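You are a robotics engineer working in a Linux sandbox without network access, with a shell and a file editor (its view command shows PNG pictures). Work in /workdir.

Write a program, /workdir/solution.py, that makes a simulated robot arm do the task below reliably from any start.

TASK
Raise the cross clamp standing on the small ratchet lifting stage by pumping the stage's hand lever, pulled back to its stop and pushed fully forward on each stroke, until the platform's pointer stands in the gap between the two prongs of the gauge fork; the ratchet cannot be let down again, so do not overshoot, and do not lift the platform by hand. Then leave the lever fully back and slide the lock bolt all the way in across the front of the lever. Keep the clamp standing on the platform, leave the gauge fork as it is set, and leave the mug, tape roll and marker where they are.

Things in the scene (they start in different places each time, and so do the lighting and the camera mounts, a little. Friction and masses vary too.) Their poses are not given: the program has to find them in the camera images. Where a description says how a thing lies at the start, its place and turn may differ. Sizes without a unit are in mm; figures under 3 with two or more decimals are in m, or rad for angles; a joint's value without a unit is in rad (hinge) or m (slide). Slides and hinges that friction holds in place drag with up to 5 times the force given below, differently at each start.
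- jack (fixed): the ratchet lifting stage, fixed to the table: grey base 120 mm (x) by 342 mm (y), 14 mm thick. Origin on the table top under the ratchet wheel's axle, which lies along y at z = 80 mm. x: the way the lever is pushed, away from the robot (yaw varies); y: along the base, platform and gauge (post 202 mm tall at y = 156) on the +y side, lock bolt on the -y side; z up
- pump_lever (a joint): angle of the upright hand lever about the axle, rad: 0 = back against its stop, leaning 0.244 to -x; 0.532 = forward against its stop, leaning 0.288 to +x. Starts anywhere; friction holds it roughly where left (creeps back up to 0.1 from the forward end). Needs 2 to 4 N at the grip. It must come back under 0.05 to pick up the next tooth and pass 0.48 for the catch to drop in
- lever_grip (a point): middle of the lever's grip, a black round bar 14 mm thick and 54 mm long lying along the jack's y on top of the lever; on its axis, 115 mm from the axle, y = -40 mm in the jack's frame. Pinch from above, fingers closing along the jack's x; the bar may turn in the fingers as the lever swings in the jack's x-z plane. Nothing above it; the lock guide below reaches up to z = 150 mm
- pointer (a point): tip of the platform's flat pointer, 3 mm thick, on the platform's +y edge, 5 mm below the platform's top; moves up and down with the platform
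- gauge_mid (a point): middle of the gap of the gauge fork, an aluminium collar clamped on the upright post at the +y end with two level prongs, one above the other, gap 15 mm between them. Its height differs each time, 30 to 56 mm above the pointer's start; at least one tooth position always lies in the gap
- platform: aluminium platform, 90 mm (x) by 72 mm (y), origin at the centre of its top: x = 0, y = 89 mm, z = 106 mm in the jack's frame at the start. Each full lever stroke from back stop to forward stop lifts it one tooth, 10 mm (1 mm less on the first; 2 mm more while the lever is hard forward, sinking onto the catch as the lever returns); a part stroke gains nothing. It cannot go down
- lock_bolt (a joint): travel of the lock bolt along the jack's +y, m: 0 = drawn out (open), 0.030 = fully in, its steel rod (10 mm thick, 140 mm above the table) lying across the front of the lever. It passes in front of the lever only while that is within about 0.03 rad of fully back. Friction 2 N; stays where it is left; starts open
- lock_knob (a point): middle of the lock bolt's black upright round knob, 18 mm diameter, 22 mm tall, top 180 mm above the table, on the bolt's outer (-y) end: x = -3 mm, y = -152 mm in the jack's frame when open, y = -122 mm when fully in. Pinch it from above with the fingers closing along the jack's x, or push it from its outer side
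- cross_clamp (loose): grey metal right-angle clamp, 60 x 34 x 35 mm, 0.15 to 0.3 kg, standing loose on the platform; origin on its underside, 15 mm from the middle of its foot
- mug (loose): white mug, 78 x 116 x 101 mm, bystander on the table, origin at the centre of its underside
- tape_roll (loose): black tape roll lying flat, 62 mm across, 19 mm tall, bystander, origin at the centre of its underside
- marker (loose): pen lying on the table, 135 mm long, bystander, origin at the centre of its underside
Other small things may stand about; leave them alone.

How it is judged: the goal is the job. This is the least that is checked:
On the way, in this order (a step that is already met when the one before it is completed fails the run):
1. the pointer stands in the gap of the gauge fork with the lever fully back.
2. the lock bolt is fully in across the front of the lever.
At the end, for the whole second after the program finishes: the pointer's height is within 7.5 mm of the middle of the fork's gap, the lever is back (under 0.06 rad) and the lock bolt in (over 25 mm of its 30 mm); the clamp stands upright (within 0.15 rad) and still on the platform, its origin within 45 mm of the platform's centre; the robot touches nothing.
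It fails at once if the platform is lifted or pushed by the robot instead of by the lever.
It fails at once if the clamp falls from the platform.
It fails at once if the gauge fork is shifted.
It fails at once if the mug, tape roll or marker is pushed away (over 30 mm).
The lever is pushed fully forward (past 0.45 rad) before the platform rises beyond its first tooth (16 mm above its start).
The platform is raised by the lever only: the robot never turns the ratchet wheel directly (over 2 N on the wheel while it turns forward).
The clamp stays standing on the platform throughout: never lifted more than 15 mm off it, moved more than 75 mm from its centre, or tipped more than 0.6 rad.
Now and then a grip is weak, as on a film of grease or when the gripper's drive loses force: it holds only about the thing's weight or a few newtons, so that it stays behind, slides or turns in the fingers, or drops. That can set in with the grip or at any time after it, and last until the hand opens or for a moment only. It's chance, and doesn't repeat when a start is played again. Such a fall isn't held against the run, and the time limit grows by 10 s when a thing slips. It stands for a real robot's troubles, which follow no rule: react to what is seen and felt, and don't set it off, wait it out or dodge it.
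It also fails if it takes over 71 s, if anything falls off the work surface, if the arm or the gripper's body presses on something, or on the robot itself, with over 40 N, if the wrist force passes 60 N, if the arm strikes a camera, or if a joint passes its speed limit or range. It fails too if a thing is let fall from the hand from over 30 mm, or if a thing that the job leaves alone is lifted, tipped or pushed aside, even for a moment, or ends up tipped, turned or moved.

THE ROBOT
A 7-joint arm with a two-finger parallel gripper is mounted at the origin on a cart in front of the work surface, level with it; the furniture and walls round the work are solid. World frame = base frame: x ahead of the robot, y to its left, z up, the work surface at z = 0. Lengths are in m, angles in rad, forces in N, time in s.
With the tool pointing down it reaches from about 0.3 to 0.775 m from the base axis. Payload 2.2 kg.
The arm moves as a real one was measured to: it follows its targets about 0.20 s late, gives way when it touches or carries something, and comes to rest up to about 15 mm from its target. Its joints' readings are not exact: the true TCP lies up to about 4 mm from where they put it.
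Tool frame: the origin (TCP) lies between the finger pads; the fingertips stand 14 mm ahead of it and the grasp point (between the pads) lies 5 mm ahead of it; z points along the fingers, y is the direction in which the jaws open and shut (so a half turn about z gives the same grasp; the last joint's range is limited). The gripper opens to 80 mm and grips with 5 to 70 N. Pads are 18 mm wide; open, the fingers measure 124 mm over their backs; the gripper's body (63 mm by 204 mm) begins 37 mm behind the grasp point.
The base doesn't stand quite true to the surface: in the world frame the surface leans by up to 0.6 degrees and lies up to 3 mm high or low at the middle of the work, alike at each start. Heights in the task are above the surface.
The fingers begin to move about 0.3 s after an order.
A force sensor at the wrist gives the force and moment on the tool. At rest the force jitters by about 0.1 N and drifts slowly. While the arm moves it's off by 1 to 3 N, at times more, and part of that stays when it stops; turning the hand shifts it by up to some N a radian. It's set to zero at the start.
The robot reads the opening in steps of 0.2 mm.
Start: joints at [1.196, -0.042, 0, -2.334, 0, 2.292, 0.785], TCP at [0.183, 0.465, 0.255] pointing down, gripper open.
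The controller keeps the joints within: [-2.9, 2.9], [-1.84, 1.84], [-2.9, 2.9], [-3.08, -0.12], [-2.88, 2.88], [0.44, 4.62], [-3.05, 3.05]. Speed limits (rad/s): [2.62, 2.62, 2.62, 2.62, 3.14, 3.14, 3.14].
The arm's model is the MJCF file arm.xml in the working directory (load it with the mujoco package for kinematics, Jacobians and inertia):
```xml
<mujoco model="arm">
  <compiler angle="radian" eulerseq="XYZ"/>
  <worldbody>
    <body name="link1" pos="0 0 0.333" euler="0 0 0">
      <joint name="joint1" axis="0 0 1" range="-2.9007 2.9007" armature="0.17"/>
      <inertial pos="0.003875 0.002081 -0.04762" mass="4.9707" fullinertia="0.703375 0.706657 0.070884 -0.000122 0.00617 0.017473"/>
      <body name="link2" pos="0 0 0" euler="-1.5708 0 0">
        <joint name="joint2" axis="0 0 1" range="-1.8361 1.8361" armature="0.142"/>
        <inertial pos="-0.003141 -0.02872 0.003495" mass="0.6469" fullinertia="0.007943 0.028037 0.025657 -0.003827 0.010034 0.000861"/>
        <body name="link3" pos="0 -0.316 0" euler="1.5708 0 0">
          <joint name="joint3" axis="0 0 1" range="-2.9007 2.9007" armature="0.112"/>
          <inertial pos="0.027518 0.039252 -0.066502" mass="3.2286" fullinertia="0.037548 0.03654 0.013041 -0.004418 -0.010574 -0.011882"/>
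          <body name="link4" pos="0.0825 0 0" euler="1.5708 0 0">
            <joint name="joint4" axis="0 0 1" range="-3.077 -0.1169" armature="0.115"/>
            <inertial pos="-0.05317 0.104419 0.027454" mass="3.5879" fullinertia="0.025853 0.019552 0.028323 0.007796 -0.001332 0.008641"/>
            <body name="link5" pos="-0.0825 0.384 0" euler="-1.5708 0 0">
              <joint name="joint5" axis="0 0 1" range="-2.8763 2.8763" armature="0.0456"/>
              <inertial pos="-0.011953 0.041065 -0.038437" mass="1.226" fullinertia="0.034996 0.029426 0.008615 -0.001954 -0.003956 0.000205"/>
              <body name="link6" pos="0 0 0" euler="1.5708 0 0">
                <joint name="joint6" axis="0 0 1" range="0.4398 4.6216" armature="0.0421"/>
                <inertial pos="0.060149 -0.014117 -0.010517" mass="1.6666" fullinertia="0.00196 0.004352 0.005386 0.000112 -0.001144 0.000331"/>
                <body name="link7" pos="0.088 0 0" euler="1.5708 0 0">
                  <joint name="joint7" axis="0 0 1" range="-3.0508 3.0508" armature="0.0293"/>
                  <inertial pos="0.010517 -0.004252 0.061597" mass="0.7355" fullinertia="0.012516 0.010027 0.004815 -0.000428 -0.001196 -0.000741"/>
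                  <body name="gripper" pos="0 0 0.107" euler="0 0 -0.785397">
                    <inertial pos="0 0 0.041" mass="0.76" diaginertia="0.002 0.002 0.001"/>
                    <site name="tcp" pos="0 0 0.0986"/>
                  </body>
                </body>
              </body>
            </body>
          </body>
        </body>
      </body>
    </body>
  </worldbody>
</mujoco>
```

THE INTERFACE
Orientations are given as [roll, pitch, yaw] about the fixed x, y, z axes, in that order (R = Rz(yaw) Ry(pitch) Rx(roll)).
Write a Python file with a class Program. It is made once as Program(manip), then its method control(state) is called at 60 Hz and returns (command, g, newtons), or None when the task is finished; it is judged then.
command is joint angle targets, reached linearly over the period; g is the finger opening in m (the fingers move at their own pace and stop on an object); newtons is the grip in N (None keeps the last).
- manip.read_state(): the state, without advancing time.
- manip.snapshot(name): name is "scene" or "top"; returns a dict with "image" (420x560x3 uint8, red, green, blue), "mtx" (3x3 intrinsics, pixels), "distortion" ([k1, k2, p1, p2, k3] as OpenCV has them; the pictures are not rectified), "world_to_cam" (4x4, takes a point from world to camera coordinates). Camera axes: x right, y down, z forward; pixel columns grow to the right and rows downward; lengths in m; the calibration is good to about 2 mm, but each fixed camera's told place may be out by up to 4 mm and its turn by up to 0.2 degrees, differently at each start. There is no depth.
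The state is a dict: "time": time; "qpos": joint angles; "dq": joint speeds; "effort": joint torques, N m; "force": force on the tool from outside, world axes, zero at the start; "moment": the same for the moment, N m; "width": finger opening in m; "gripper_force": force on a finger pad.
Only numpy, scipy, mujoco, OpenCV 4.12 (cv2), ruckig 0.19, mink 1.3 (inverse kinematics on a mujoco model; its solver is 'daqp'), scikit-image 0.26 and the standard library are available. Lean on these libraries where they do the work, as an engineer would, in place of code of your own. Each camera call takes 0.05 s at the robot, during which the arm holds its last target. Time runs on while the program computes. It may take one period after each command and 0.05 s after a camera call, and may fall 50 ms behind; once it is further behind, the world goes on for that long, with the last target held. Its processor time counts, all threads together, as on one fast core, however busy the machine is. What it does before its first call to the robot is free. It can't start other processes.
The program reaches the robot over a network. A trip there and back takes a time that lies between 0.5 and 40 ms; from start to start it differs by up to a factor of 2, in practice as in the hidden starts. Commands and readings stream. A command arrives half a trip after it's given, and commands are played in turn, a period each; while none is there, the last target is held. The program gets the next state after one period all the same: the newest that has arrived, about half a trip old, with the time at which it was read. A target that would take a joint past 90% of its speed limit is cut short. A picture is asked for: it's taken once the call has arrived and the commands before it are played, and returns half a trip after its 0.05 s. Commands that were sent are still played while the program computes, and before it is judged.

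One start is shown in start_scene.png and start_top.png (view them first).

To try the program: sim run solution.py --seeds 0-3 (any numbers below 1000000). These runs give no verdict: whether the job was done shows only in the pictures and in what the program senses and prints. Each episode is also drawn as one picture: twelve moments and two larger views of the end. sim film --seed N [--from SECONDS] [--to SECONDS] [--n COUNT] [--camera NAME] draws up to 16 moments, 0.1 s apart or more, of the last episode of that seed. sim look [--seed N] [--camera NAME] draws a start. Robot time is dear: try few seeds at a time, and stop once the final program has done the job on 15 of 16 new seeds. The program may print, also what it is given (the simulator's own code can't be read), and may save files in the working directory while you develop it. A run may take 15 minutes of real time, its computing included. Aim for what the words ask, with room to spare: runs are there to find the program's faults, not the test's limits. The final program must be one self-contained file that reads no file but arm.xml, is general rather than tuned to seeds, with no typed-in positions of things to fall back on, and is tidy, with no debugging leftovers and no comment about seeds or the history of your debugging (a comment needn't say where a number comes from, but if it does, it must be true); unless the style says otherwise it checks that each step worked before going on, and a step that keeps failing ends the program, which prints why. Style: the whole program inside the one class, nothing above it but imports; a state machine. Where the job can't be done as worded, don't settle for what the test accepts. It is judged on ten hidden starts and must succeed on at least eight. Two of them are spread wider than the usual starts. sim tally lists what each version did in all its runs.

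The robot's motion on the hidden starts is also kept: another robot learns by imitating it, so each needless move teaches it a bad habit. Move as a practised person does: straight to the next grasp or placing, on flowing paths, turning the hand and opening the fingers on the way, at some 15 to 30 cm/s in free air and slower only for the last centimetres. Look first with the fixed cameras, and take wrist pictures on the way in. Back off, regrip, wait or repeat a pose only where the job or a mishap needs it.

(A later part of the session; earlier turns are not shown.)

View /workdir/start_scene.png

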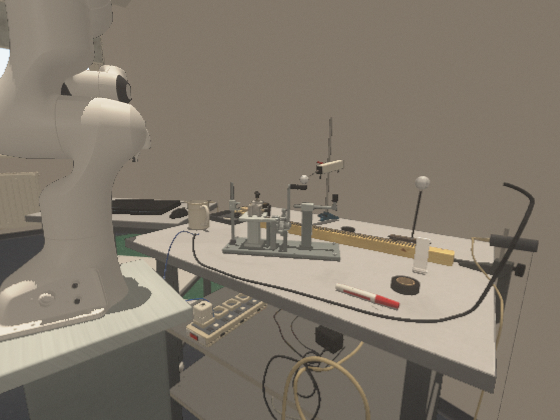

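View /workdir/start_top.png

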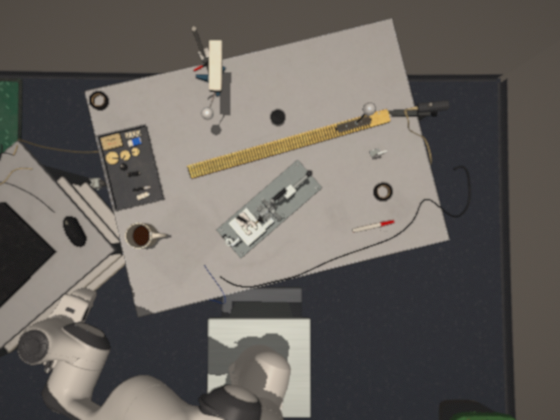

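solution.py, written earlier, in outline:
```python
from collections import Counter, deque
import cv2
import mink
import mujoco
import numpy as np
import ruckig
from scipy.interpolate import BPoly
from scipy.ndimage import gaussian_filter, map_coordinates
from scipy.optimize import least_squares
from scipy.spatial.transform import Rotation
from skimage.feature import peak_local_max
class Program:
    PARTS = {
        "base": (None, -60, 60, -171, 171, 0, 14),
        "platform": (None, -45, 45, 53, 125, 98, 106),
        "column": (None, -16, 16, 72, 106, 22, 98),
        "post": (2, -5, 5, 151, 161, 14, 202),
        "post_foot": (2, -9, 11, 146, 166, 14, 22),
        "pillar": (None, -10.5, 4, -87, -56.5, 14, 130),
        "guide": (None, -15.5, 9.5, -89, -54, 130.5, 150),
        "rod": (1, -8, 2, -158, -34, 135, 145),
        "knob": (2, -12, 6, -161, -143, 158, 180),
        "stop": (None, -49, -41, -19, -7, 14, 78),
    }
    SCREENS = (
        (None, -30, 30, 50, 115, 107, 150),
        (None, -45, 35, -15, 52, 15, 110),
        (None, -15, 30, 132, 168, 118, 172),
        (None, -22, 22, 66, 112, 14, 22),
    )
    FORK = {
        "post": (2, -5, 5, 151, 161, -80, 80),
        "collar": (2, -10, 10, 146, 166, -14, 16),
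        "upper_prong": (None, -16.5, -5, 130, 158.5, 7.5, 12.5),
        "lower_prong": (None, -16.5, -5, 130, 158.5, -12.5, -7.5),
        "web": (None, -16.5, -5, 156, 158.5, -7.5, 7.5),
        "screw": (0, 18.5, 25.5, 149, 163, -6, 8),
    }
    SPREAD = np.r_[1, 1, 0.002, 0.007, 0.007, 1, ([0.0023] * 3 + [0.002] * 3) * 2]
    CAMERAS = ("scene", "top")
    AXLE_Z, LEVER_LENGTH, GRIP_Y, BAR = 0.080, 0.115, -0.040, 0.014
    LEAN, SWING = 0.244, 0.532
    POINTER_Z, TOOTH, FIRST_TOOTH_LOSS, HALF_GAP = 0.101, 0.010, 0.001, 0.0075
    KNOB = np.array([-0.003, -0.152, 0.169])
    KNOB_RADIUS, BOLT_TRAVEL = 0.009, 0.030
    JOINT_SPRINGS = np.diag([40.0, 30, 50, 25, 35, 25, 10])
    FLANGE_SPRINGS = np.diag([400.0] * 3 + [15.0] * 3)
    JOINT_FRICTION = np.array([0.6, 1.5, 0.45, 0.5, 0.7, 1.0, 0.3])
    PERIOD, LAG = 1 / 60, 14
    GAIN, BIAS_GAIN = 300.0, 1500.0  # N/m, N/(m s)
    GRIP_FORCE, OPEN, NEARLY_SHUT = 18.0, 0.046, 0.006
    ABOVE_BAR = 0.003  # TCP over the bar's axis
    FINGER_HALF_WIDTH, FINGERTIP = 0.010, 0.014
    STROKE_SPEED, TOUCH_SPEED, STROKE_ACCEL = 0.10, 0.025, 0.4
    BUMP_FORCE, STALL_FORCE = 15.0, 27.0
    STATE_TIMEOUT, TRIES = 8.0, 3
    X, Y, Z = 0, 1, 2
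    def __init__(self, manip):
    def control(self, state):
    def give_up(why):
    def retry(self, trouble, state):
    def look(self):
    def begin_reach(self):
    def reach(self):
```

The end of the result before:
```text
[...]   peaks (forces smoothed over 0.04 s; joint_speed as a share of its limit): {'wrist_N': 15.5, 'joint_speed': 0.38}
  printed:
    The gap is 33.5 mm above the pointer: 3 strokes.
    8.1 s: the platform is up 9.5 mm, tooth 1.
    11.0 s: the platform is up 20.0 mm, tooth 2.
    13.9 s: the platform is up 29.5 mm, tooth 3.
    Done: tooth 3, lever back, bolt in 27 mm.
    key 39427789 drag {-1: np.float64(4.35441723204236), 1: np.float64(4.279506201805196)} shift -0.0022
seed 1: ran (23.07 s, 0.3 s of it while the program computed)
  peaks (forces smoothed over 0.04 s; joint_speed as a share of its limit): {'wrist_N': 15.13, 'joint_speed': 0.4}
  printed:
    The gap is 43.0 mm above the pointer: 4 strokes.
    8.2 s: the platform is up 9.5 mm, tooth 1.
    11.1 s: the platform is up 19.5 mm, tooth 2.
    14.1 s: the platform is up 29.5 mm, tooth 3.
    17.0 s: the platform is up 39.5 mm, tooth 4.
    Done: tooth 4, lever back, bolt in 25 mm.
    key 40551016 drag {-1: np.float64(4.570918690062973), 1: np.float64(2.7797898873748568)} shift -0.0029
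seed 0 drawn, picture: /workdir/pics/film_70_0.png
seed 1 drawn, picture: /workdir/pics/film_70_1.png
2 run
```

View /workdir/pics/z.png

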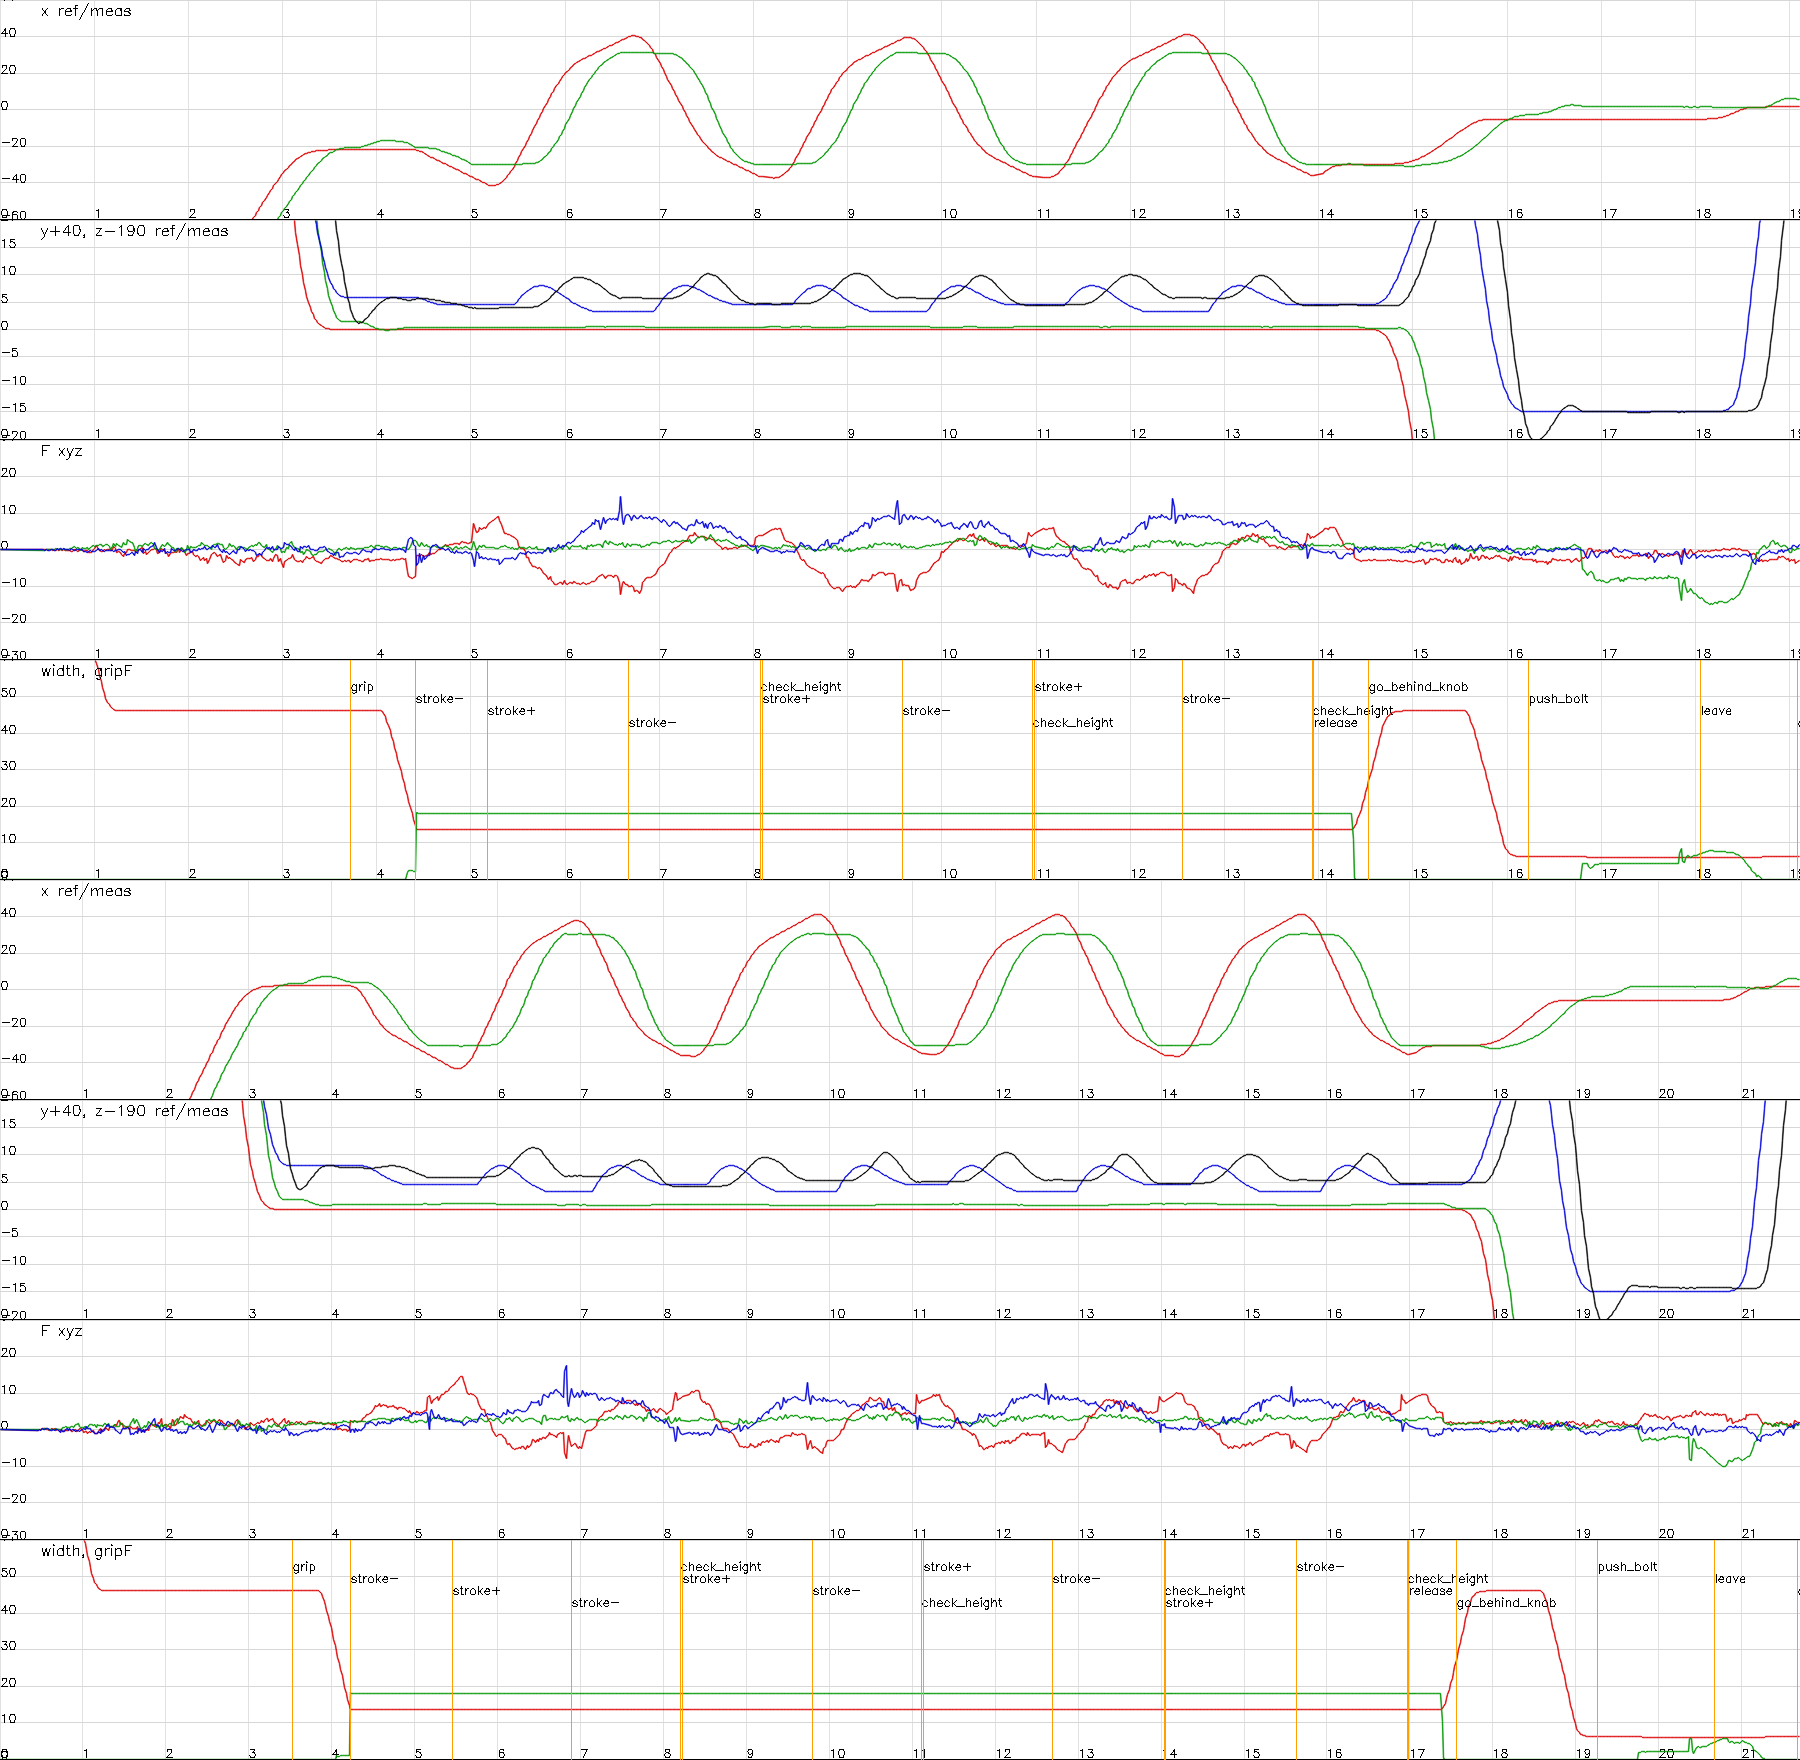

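```bash
cd /workdir; export OMP_NUM_THREADS=1 OPENBLAS_NUM_THREADS=1
cat > dev/end.py <<'E'
import pickle,sys,cv2,numpy as np
sys.path.insert(0,'.');from solution import Program as Pg
from scipy.spatial.transform import Rotation
np.set_printoptions(suppress=True,precision=1,linewidth=200)
A=[]
for sd in sys.argv[1:]:
    log,fit,pics=pickle.load(open(f'data/r{sd}.pkl','rb'));Rj=Rotation.from_euler('xyz',fit[3:6]).as_matrix()
    L=[l for l in log if l['tag'] in('go_behind_knob','push_bolt','leave')]
    for l in L[::6]:print(l['tag'],round(l['time'],2),(l['ref']-fit[:3])@Rj*1000,(l['p']-fit[:3])@Rj*1000,l['force']@Rj,l['bias'],round(l['width']*1000),round(l['gripper_force'],1))
    p=Pg.__new__(Pg);row=[]
    for k in (0,-1):
        v=p.placed(pics[k],'scene',fit);Y,Z=np.meshgrid(np.arange(.19,-.19,-.0004),np.arange(.26,.08,-.0004));u=p.project(v,np.stack([Y*0-.003,Y,Z],-1)).astype(np.float32)
        im=cv2.remap(v['image'],u,None,cv2.INTER_CUBIC)
        for y in(-152,-122):im[::4,int((190-y)*2.5)]=(255,0,0)
        row.append(im)
    A.append(np.hstack(row))
cv2.imwrite('pics/z.png',np.vstack(A)[:,:,::-1])
E
python dev/end.py 0 1
```

View /workdir/pics/z.png

```text
go_behind_knob 14.53 [-30.  -40.  194.6] [-30.4 -39.8 194.3] [-2.7  0.4  0.3] [-1.7  0.1  3. ] 27 0.0
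go_behind_knob 14.63 [-30.  -40.2 194.8] [-30.4 -39.8 194.3] [-3.1  0.3 -0.1] [-1.6  0.   3.1] 37 0.0
go_behind_knob 14.73 [-30.  -41.7 196.2] [-30.4 -39.8 194.3] [-2.8  0.5  0.1] [-1.5  0.   3.1] 45 0.0
go_behind_knob 14.83 [-29.8 -45.9 199.4] [-30.6 -39.7 194.4] [-3.4  0.6 -0.4] [-1.5 -0.   3.2] 46 0.0
go_behind_knob 14.93 [-29.  -53.4 203.8] [-31.1 -40.2 195.6] [-2.9  0.7 -0.6] [-1.3 -0.1  3.2] 46 0.0
go_behind_knob 15.03 [-27.5 -64.6 208.4] [-30.9 -43.2 198.9] [-3.2  0.8 -0.1] [-1.2 -0.2  3.1] 46 0.0
go_behind_knob 15.13 [-25.1 -79.5 212.8] [-30.2 -50.  203.5] [-4.   1.8 -0.4] [-1.1 -0.3  2.9] 46 0.0
go_behind_knob 15.23 [-21.9 -97.5 216.3] [-29.6 -60.3 209.3] [-2.3  1.1 -0.7] [-0.9 -0.4  2.7] 46 0.0
go_behind_knob 15.33 [ -18.3 -117.   218.5] [-28.7 -74.1 215.2] [-3.6  1.6 -1. ] [-0.6 -0.4  2.2] 46 0.0
go_behind_knob 15.43 [ -14.6 -136.6  219. ] [-27.1 -90.9 220. ] [-2.7  0.5 -0.1] [-0.  -0.4  1.5] 46 0.0
go_behind_knob 15.53 [ -10.9 -156.   217.3] [ -24.6 -109.5  222.8] [-3.6  0.4  0. ] [ 0.7 -0.5  0.8] 46 0.0
go_behind_knob 15.63 [  -7.7 -173.2  212. ] [ -21.1 -128.9  223.3] [-2.5  0.1  0.3] [ 1.4 -0.7  0.1] 42 0.0
go_behind_knob 15.73 [  -5.8 -183.7  201.4] [ -16.9 -148.2  221.3] [-1.7  0.3  0.8] [ 2.2 -0.9 -0.4] 33 0.0
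go_behind_knob 15.83 [  -5.3 -185.6  189.9] [ -12.3 -166.3  216. ] [-2.1  0.3  0.9] [ 2.8 -1.1 -0.8] 23 0.0
go_behind_knob 15.93 [  -5.2 -184.5  181.6] [  -7.8 -180.3  206. ] [-2.3 -0.7  0.1] [ 3.2 -1.3 -0.9] 13 0.0
go_behind_knob 16.03 [  -5.2 -183.5  176.9] [  -5.  -186.3  191.9] [-2.  -1.   0.1] [ 3.2 -1.3 -0.9] 7 0.0
go_behind_knob 16.13 [  -5.2 -183.1  175.2] [  -3.5 -186.3  178.8] [-2.6  0.3 -1.4] [ 3.  -1.2 -0.3] 6 0.0
push_bolt 16.23 [  -5.2 -183.   175. ] [  -2.8 -185.4  171. ] [-2.7  0.5 -1.2] [ 2.8 -1.   0.5] 6 0.0
push_bolt 16.33 [  -5.2 -180.7  175. ] [  -2.5 -184.7  169.7] [-3.3  0.8 -0. ] [ 2.8 -1.   0.5] 6 0.0
push_bolt 16.43 [  -5.2 -175.   175. ] [  -1.4 -184.7  171.4] [-4.  -0.2 -0.4] [ 2.8 -1.   0.5] 6 0.0
push_bolt 16.53 [  -5.2 -169.   175. ] [   0.5 -182.9  174.1] [-3.1  0.4  0.3] [ 2.8 -1.   0.5] 6 0.0
push_bolt 16.63 [  -5.2 -163.   175. ] [   2.2 -178.3  175.9] [-2.7  0.4 -0. ] [ 2.8 -1.   0.5] 6 0.0
push_bolt 16.73 [  -5.2 -157.   175. ] [   2.4 -171.5  175.8] [-2.5  1.1  0.4] [ 2.8 -1.   0.5] 6 0.0
push_bolt 16.83 [  -5.2 -151.   175. ] [   1.8 -165.7  175. ] [-1.8 -6.4 -1.7] [ 2.8 -1.   0.5] 6 4.1
push_bolt 16.93 [  -5.2 -146.   175. ] [   1.7 -165.5  175. ] [-0.4 -7.8 -1.4] [ 2.8 -1.   0.5] 6 3.9
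push_bolt 17.03 [  -5.2 -143.   175. ] [   1.7 -164.9  175. ] [-0.6 -8.6 -0.6] [ 2.8 -1.   0.5] 6 4.1
push_bolt 17.13 [  -5.2 -140.5  175. ] [   1.8 -161.4  175. ] [-1.7 -8.1  0.4] [ 2.8 -1.   0.5] 6 4.2
push_bolt 17.23 [  -5.2 -138.   175. ] [   1.8 -156.1  174.9] [-1.9 -8.7 -0.2] [ 2.8 -1.   0.5] 6 4.2
push_bolt 17.33 [  -5.2 -135.5  175. ] [   1.7 -150.8  174.9] [-1.7 -7.9 -1. ] [ 2.8 -1.   0.5] 6 4.2
push_bolt 17.43 [  -5.2 -133.   175. ] [   1.7 -146.8  174.9] [-1.5 -8.  -1.6] [ 2.8 -1.   0.5] 6 4.2
push_bolt 17.53 [  -5.2 -130.5  175. ] [   1.5 -144.5  174.9] [-1.6 -8.  -1.9] [ 2.8 -1.   0.5] 6 4.4
push_bolt 17.63 [  -5.2 -128.   175. ] [   1.5 -143.1  175. ] [-1.3 -7.6 -1.6] [ 2.8 -1.   0.5] 6 4.2
push_bolt 17.73 [  -5.2 -125.5  175. ] [   1.4 -141.6  174.9] [-1.4 -7.6 -1.5] [ 2.8 -1.   0.5] 6 4.2
push_bolt 17.83 [  -5.2 -123.   175. ] [   1.5 -139.3  174.9] [ -1.4 -11.   -2. ] [ 2.8 -1.   0.5] 6 7.1
push_bolt 17.93 [  -5.2 -120.5  175. ] [   1.4 -139.2  175. ] [ -0.3 -11.2  -2.6] [ 2.8 -1.   0.5] 6 6.1
push_bolt 18.03 [  -5.2 -118.   175. ] [   1.4 -139.1  175. ] [ -0.4 -13.   -1.8] [ 2.8 -1.   0.5] 6 6.8
leave 18.13 [  -5.2 -117.8  175. ] [   1.4 -139.   175. ] [ -0.6 -14.6  -1.6] [ 2.8 -1.   0.5] 6 7.7
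leave 18.23 [  -4.7 -120.1  175. ] [   1.3 -139.   175. ] [ -0.3 -14.7  -1.8] [ 2.8 -1.   0.5] 6 7.5
leave 18.33 [  -3.5 -126.6  175.3] [   1.3 -139.   175. ] [ -0.  -14.4  -1.9] [ 2.8 -1.   0.5] 6 7.4
leave 18.43 [  -1.3 -137.7  177.5] [   1.3 -139.1  175. ] [ -0.1 -13.   -1.2] [ 2.8 -1.   0.5] 6 6.8
leave 18.53 [   0.7 -147.7  187.3] [   1.3 -139.4  175.1] [-0.3 -8.4 -1.3] [ 2.8 -1.   0.5] 6 4.5
leave 18.63 [   1.3 -150.6  202.2] [   1.1 -139.9  175.5] [-1.3 -2.4 -4.2] [ 2.8 -1.   0.5] 6 1.6
leave 18.73 [   1.4 -151.1  215.6] [   1.1 -140.7  180. ] [-3.1  1.  -1.2] [ 2.8 -1.   0.5] 6 0.0
leave 18.83 [   1.4 -151.1  224.7] [   3.3 -143.5  192.3] [-2.7  2.4 -0.8] [ 2.8 -1.   0.5] 6 0.0
leave 18.93 [   1.4 -151.1  229. ] [   5.7 -147.9  209.2] [-2.   1.2 -0.9] [ 2.8 -1.   0.5] 6 0.0
leave 19.03 [   1.4 -151.1  230. ] [   6.2 -151.7  224.8] [-2.9  0.3  1. ] [ 2.8 -1.   0.5] 6 0.0
go_behind_knob 17.56 [-30.7 -40.  194.6] [-30.8 -39.8 194.9] [1.7 1.5 0.1] [-1.5  0.   2.9] 27 0.0
go_behind_knob 17.66 [-30.7 -40.2 194.8] [-30.8 -39.9 194.9] [ 1.6  1.6 -0.3] [-1.5  0.   2.9] 37 0.0
go_behind_knob 17.76 [-30.6 -41.7 196.2] [-30.8 -39.9 194.9] [1.9 1.6 0.1] [-1.5 -0.   2.9] 44 0.0
go_behind_knob 17.86 [-30.4 -45.9 199.4] [-31.1 -39.8 194.9] [2.5 1.7 0.2] [-1.4 -0.   2.8] 46 0.0
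go_behind_knob 17.96 [-29.7 -53.4 203.8] [-32.1 -40.4 195.6] [ 1.8  2.2 -0.9] [-1.3 -0.1  2.8] 46 0.0
go_behind_knob 18.06 [-28.1 -64.6 208.4] [-32.4 -43.6 198.7] [ 2.3  2.3 -0.2] [-1.  -0.2  2.7] 46 0.0
go_behind_knob 18.16 [-25.7 -79.5 212.8] [-31.5 -50.5 203.1] [1.8 1.9 0. ] [-0.8 -0.2  2.6] 46 0.0
go_behind_knob 18.26 [-22.6 -97.5 216.3] [-30.3 -60.9 208.7] [2.7 2.  0.4] [-0.5 -0.2  2.4] 46 0.0
go_behind_knob 18.36 [ -18.9 -117.   218.5] [-28.9 -74.7 214.6] [1.8 1.8 0.3] [-0.3 -0.1  2. ] 46 0.0
go_behind_knob 18.46 [ -15.2 -136.6  219. ] [-27.  -91.5 219.4] [1.4 1.5 0.6] [ 0.2 -0.1  1.5] 46 0.0
go_behind_knob 18.56 [ -11.6 -156.   217.3] [ -24.5 -110.2  222.3] [0.8 1.3 0.5] [ 0.8 -0.1  0.8] 46 0.0
go_behind_knob 18.66 [  -8.4 -173.2  212. ] [ -21.3 -129.6  222.9] [1.6 1.  0.2] [ 1.5 -0.1  0.2] 42 0.0
go_behind_knob 18.76 [  -6.5 -183.7  201.4] [ -17.3 -148.9  221.1] [2.  1.3 1.6] [ 2.2 -0.2 -0.3] 33 0.0
go_behind_knob 18.86 [  -5.9 -185.6  189.9] [ -12.9 -166.8  215.9] [1.6 1.3 1.7] [ 2.8 -0.4 -0.6] 23 0.0
go_behind_knob 18.96 [  -5.9 -184.5  181.6] [  -8.5 -180.6  206.1] [2.2 0.2 0.6] [ 3.1 -0.5 -0.8] 13 0.0
go_behind_knob 19.06 [  -5.9 -183.5  176.9] [  -5.8 -186.1  192.2] [ 1.1  0.3 -0.5] [ 3.2 -0.5 -0.7] 7 0.0
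go_behind_knob 19.16 [  -5.9 -183.1  175.2] [  -4.4 -185.9  179.3] [ 0.6  0.7 -1. ] [ 3.1 -0.4 -0.2] 6 0.0
push_bolt 19.26 [  -5.9 -183.   175. ] [  -3.7 -184.7  171.4] [ 2.1  0.6 -1.1] [ 2.8 -0.3  0.5] 6 0.0
push_bolt 19.36 [  -5.9 -180.7  175. ] [  -3.5 -183.9  169.7] [ 1.9  1.6 -0.5] [ 2.8 -0.3  0.5] 6 0.0
push_bolt 19.46 [  -5.9 -175.   175. ] [  -2.3 -183.9  171.3] [ 1.6  0.7 -0.2] [ 2.8 -0.3  0.5] 6 0.0
push_bolt 19.56 [  -5.9 -169.   175. ] [  -0.5 -182.1  173.9] [ 1.7  0.7 -0.1] [ 2.8 -0.3  0.5] 6 0.0
push_bolt 19.66 [  -5.9 -163.   175. ] [   1.4 -177.5  175.9] [0.9 1.3 0.8] [ 2.8 -0.3  0.5] 6 0.0
push_bolt 19.76 [  -5.9 -157.   175. ] [   1.7 -170.8  175.9] [ 2.1 -0.9  0.1] [ 2.8 -0.3  0.5] 6 1.9
push_bolt 19.86 [  -5.9 -151.   175. ] [   1.6 -166.3  175.9] [ 4.1 -2.8 -0.5] [ 2.8 -0.3  0.5] 6 1.9
push_bolt 19.96 [  -5.9 -146.   175. ] [   1.6 -163.   175.9] [ 4.  -2.5  0.2] [ 2.8 -0.3  0.5] 6 1.9
push_bolt 20.06 [  -5.9 -143.   175. ] [   1.6 -158.6  175.8] [ 2.7 -2.2  0.5] [ 2.8 -0.3  0.5] 6 2.0
push_bolt 20.16 [  -5.9 -140.5  175. ] [   1.6 -152.9  175.7] [ 2.5 -1.9  1.3] [ 2.8 -0.3  0.5] 6 2.1
push_bolt 20.26 [  -5.9 -138.   175. ] [   1.5 -147.7  175.7] [ 3.9 -2.1  0.7] [ 2.8 -0.3  0.5] 6 1.9
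push_bolt 20.36 [  -5.9 -135.5  175. ] [   1.5 -143.9  175.7] [ 3.5 -1.8  0.1] [ 2.8 -0.3  0.5] 6 1.9
push_bolt 20.46 [  -5.9 -133.   175. ] [   1.5 -143.6  175.7] [ 4.  -5.  -0.3] [ 2.8 -0.3  0.5] 6 3.2
push_bolt 20.56 [  -5.9 -130.5  175. ] [   1.4 -143.6  175.7] [ 3.9 -5.9 -0.4] [ 2.8 -0.3  0.5] 6 3.4
push_bolt 20.66 [  -5.9 -128.   175. ] [   1.4 -143.4  175.7] [ 4.  -8.  -0.3] [ 2.8 -0.3  0.5] 6 4.4
leave 20.76 [  -5.8 -127.8  175. ] [   1.4 -143.3  175.7] [ 3.9 -9.8 -0.2] [ 2.8 -0.3  0.5] 6 5.4
leave 20.86 [  -5.2 -130.1  175.1] [   1.2 -143.4  175.7] [ 3.1 -8.5  0.9] [ 2.8 -0.3  0.5] 6 4.5
leave 20.96 [  -3.5 -136.5  175.7] [   1.2 -143.4  175.6] [ 2.1 -7.7  0.5] [ 2.8 -0.3  0.5] 6 4.4
leave 21.06 [  -0.8 -146.8  179.5] [   0.8 -143.4  175.5] [ 4.1 -7.7  0.7] [ 2.8 -0.3  0.5] 6 4.4
leave 21.16 [   0.9 -153.6  191.5] [   0.8 -143.8  175.6] [ 4.1 -3.7 -1.4] [ 2.8 -0.3  0.5] 6 2.3
leave 21.26 [   1.3 -155.1  206.1] [   0.5 -144.1  176.6] [ 1.4  1.6 -1.6] [ 2.8 -0.3  0.5] 6 0.2
leave 21.36 [   1.4 -155.4  218.6] [   1.3 -145.7  183.4] [ 1.5  1.4 -1.5] [ 2.8 -0.3  0.5] 6 0.0
leave 21.46 [   1.4 -155.4  226.7] [   3.8 -149.3  197.1] [ 1.6  2.  -0. ] [ 2.8 -0.3  0.5] 6 0.0
leave 21.56 [   1.4 -155.4  230.1] [   5.8 -153.6  213.7] [1.4 0.6 0.3] [ 2.8 -0.3  0.5] 6 0.0
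leave 21.66 [   1.4 -155.4  230.7] [   5.8 -156.3  227.7] [2.1 1.3 1.5] [ 2.8 -0.3  0.5] 6 0.0
```

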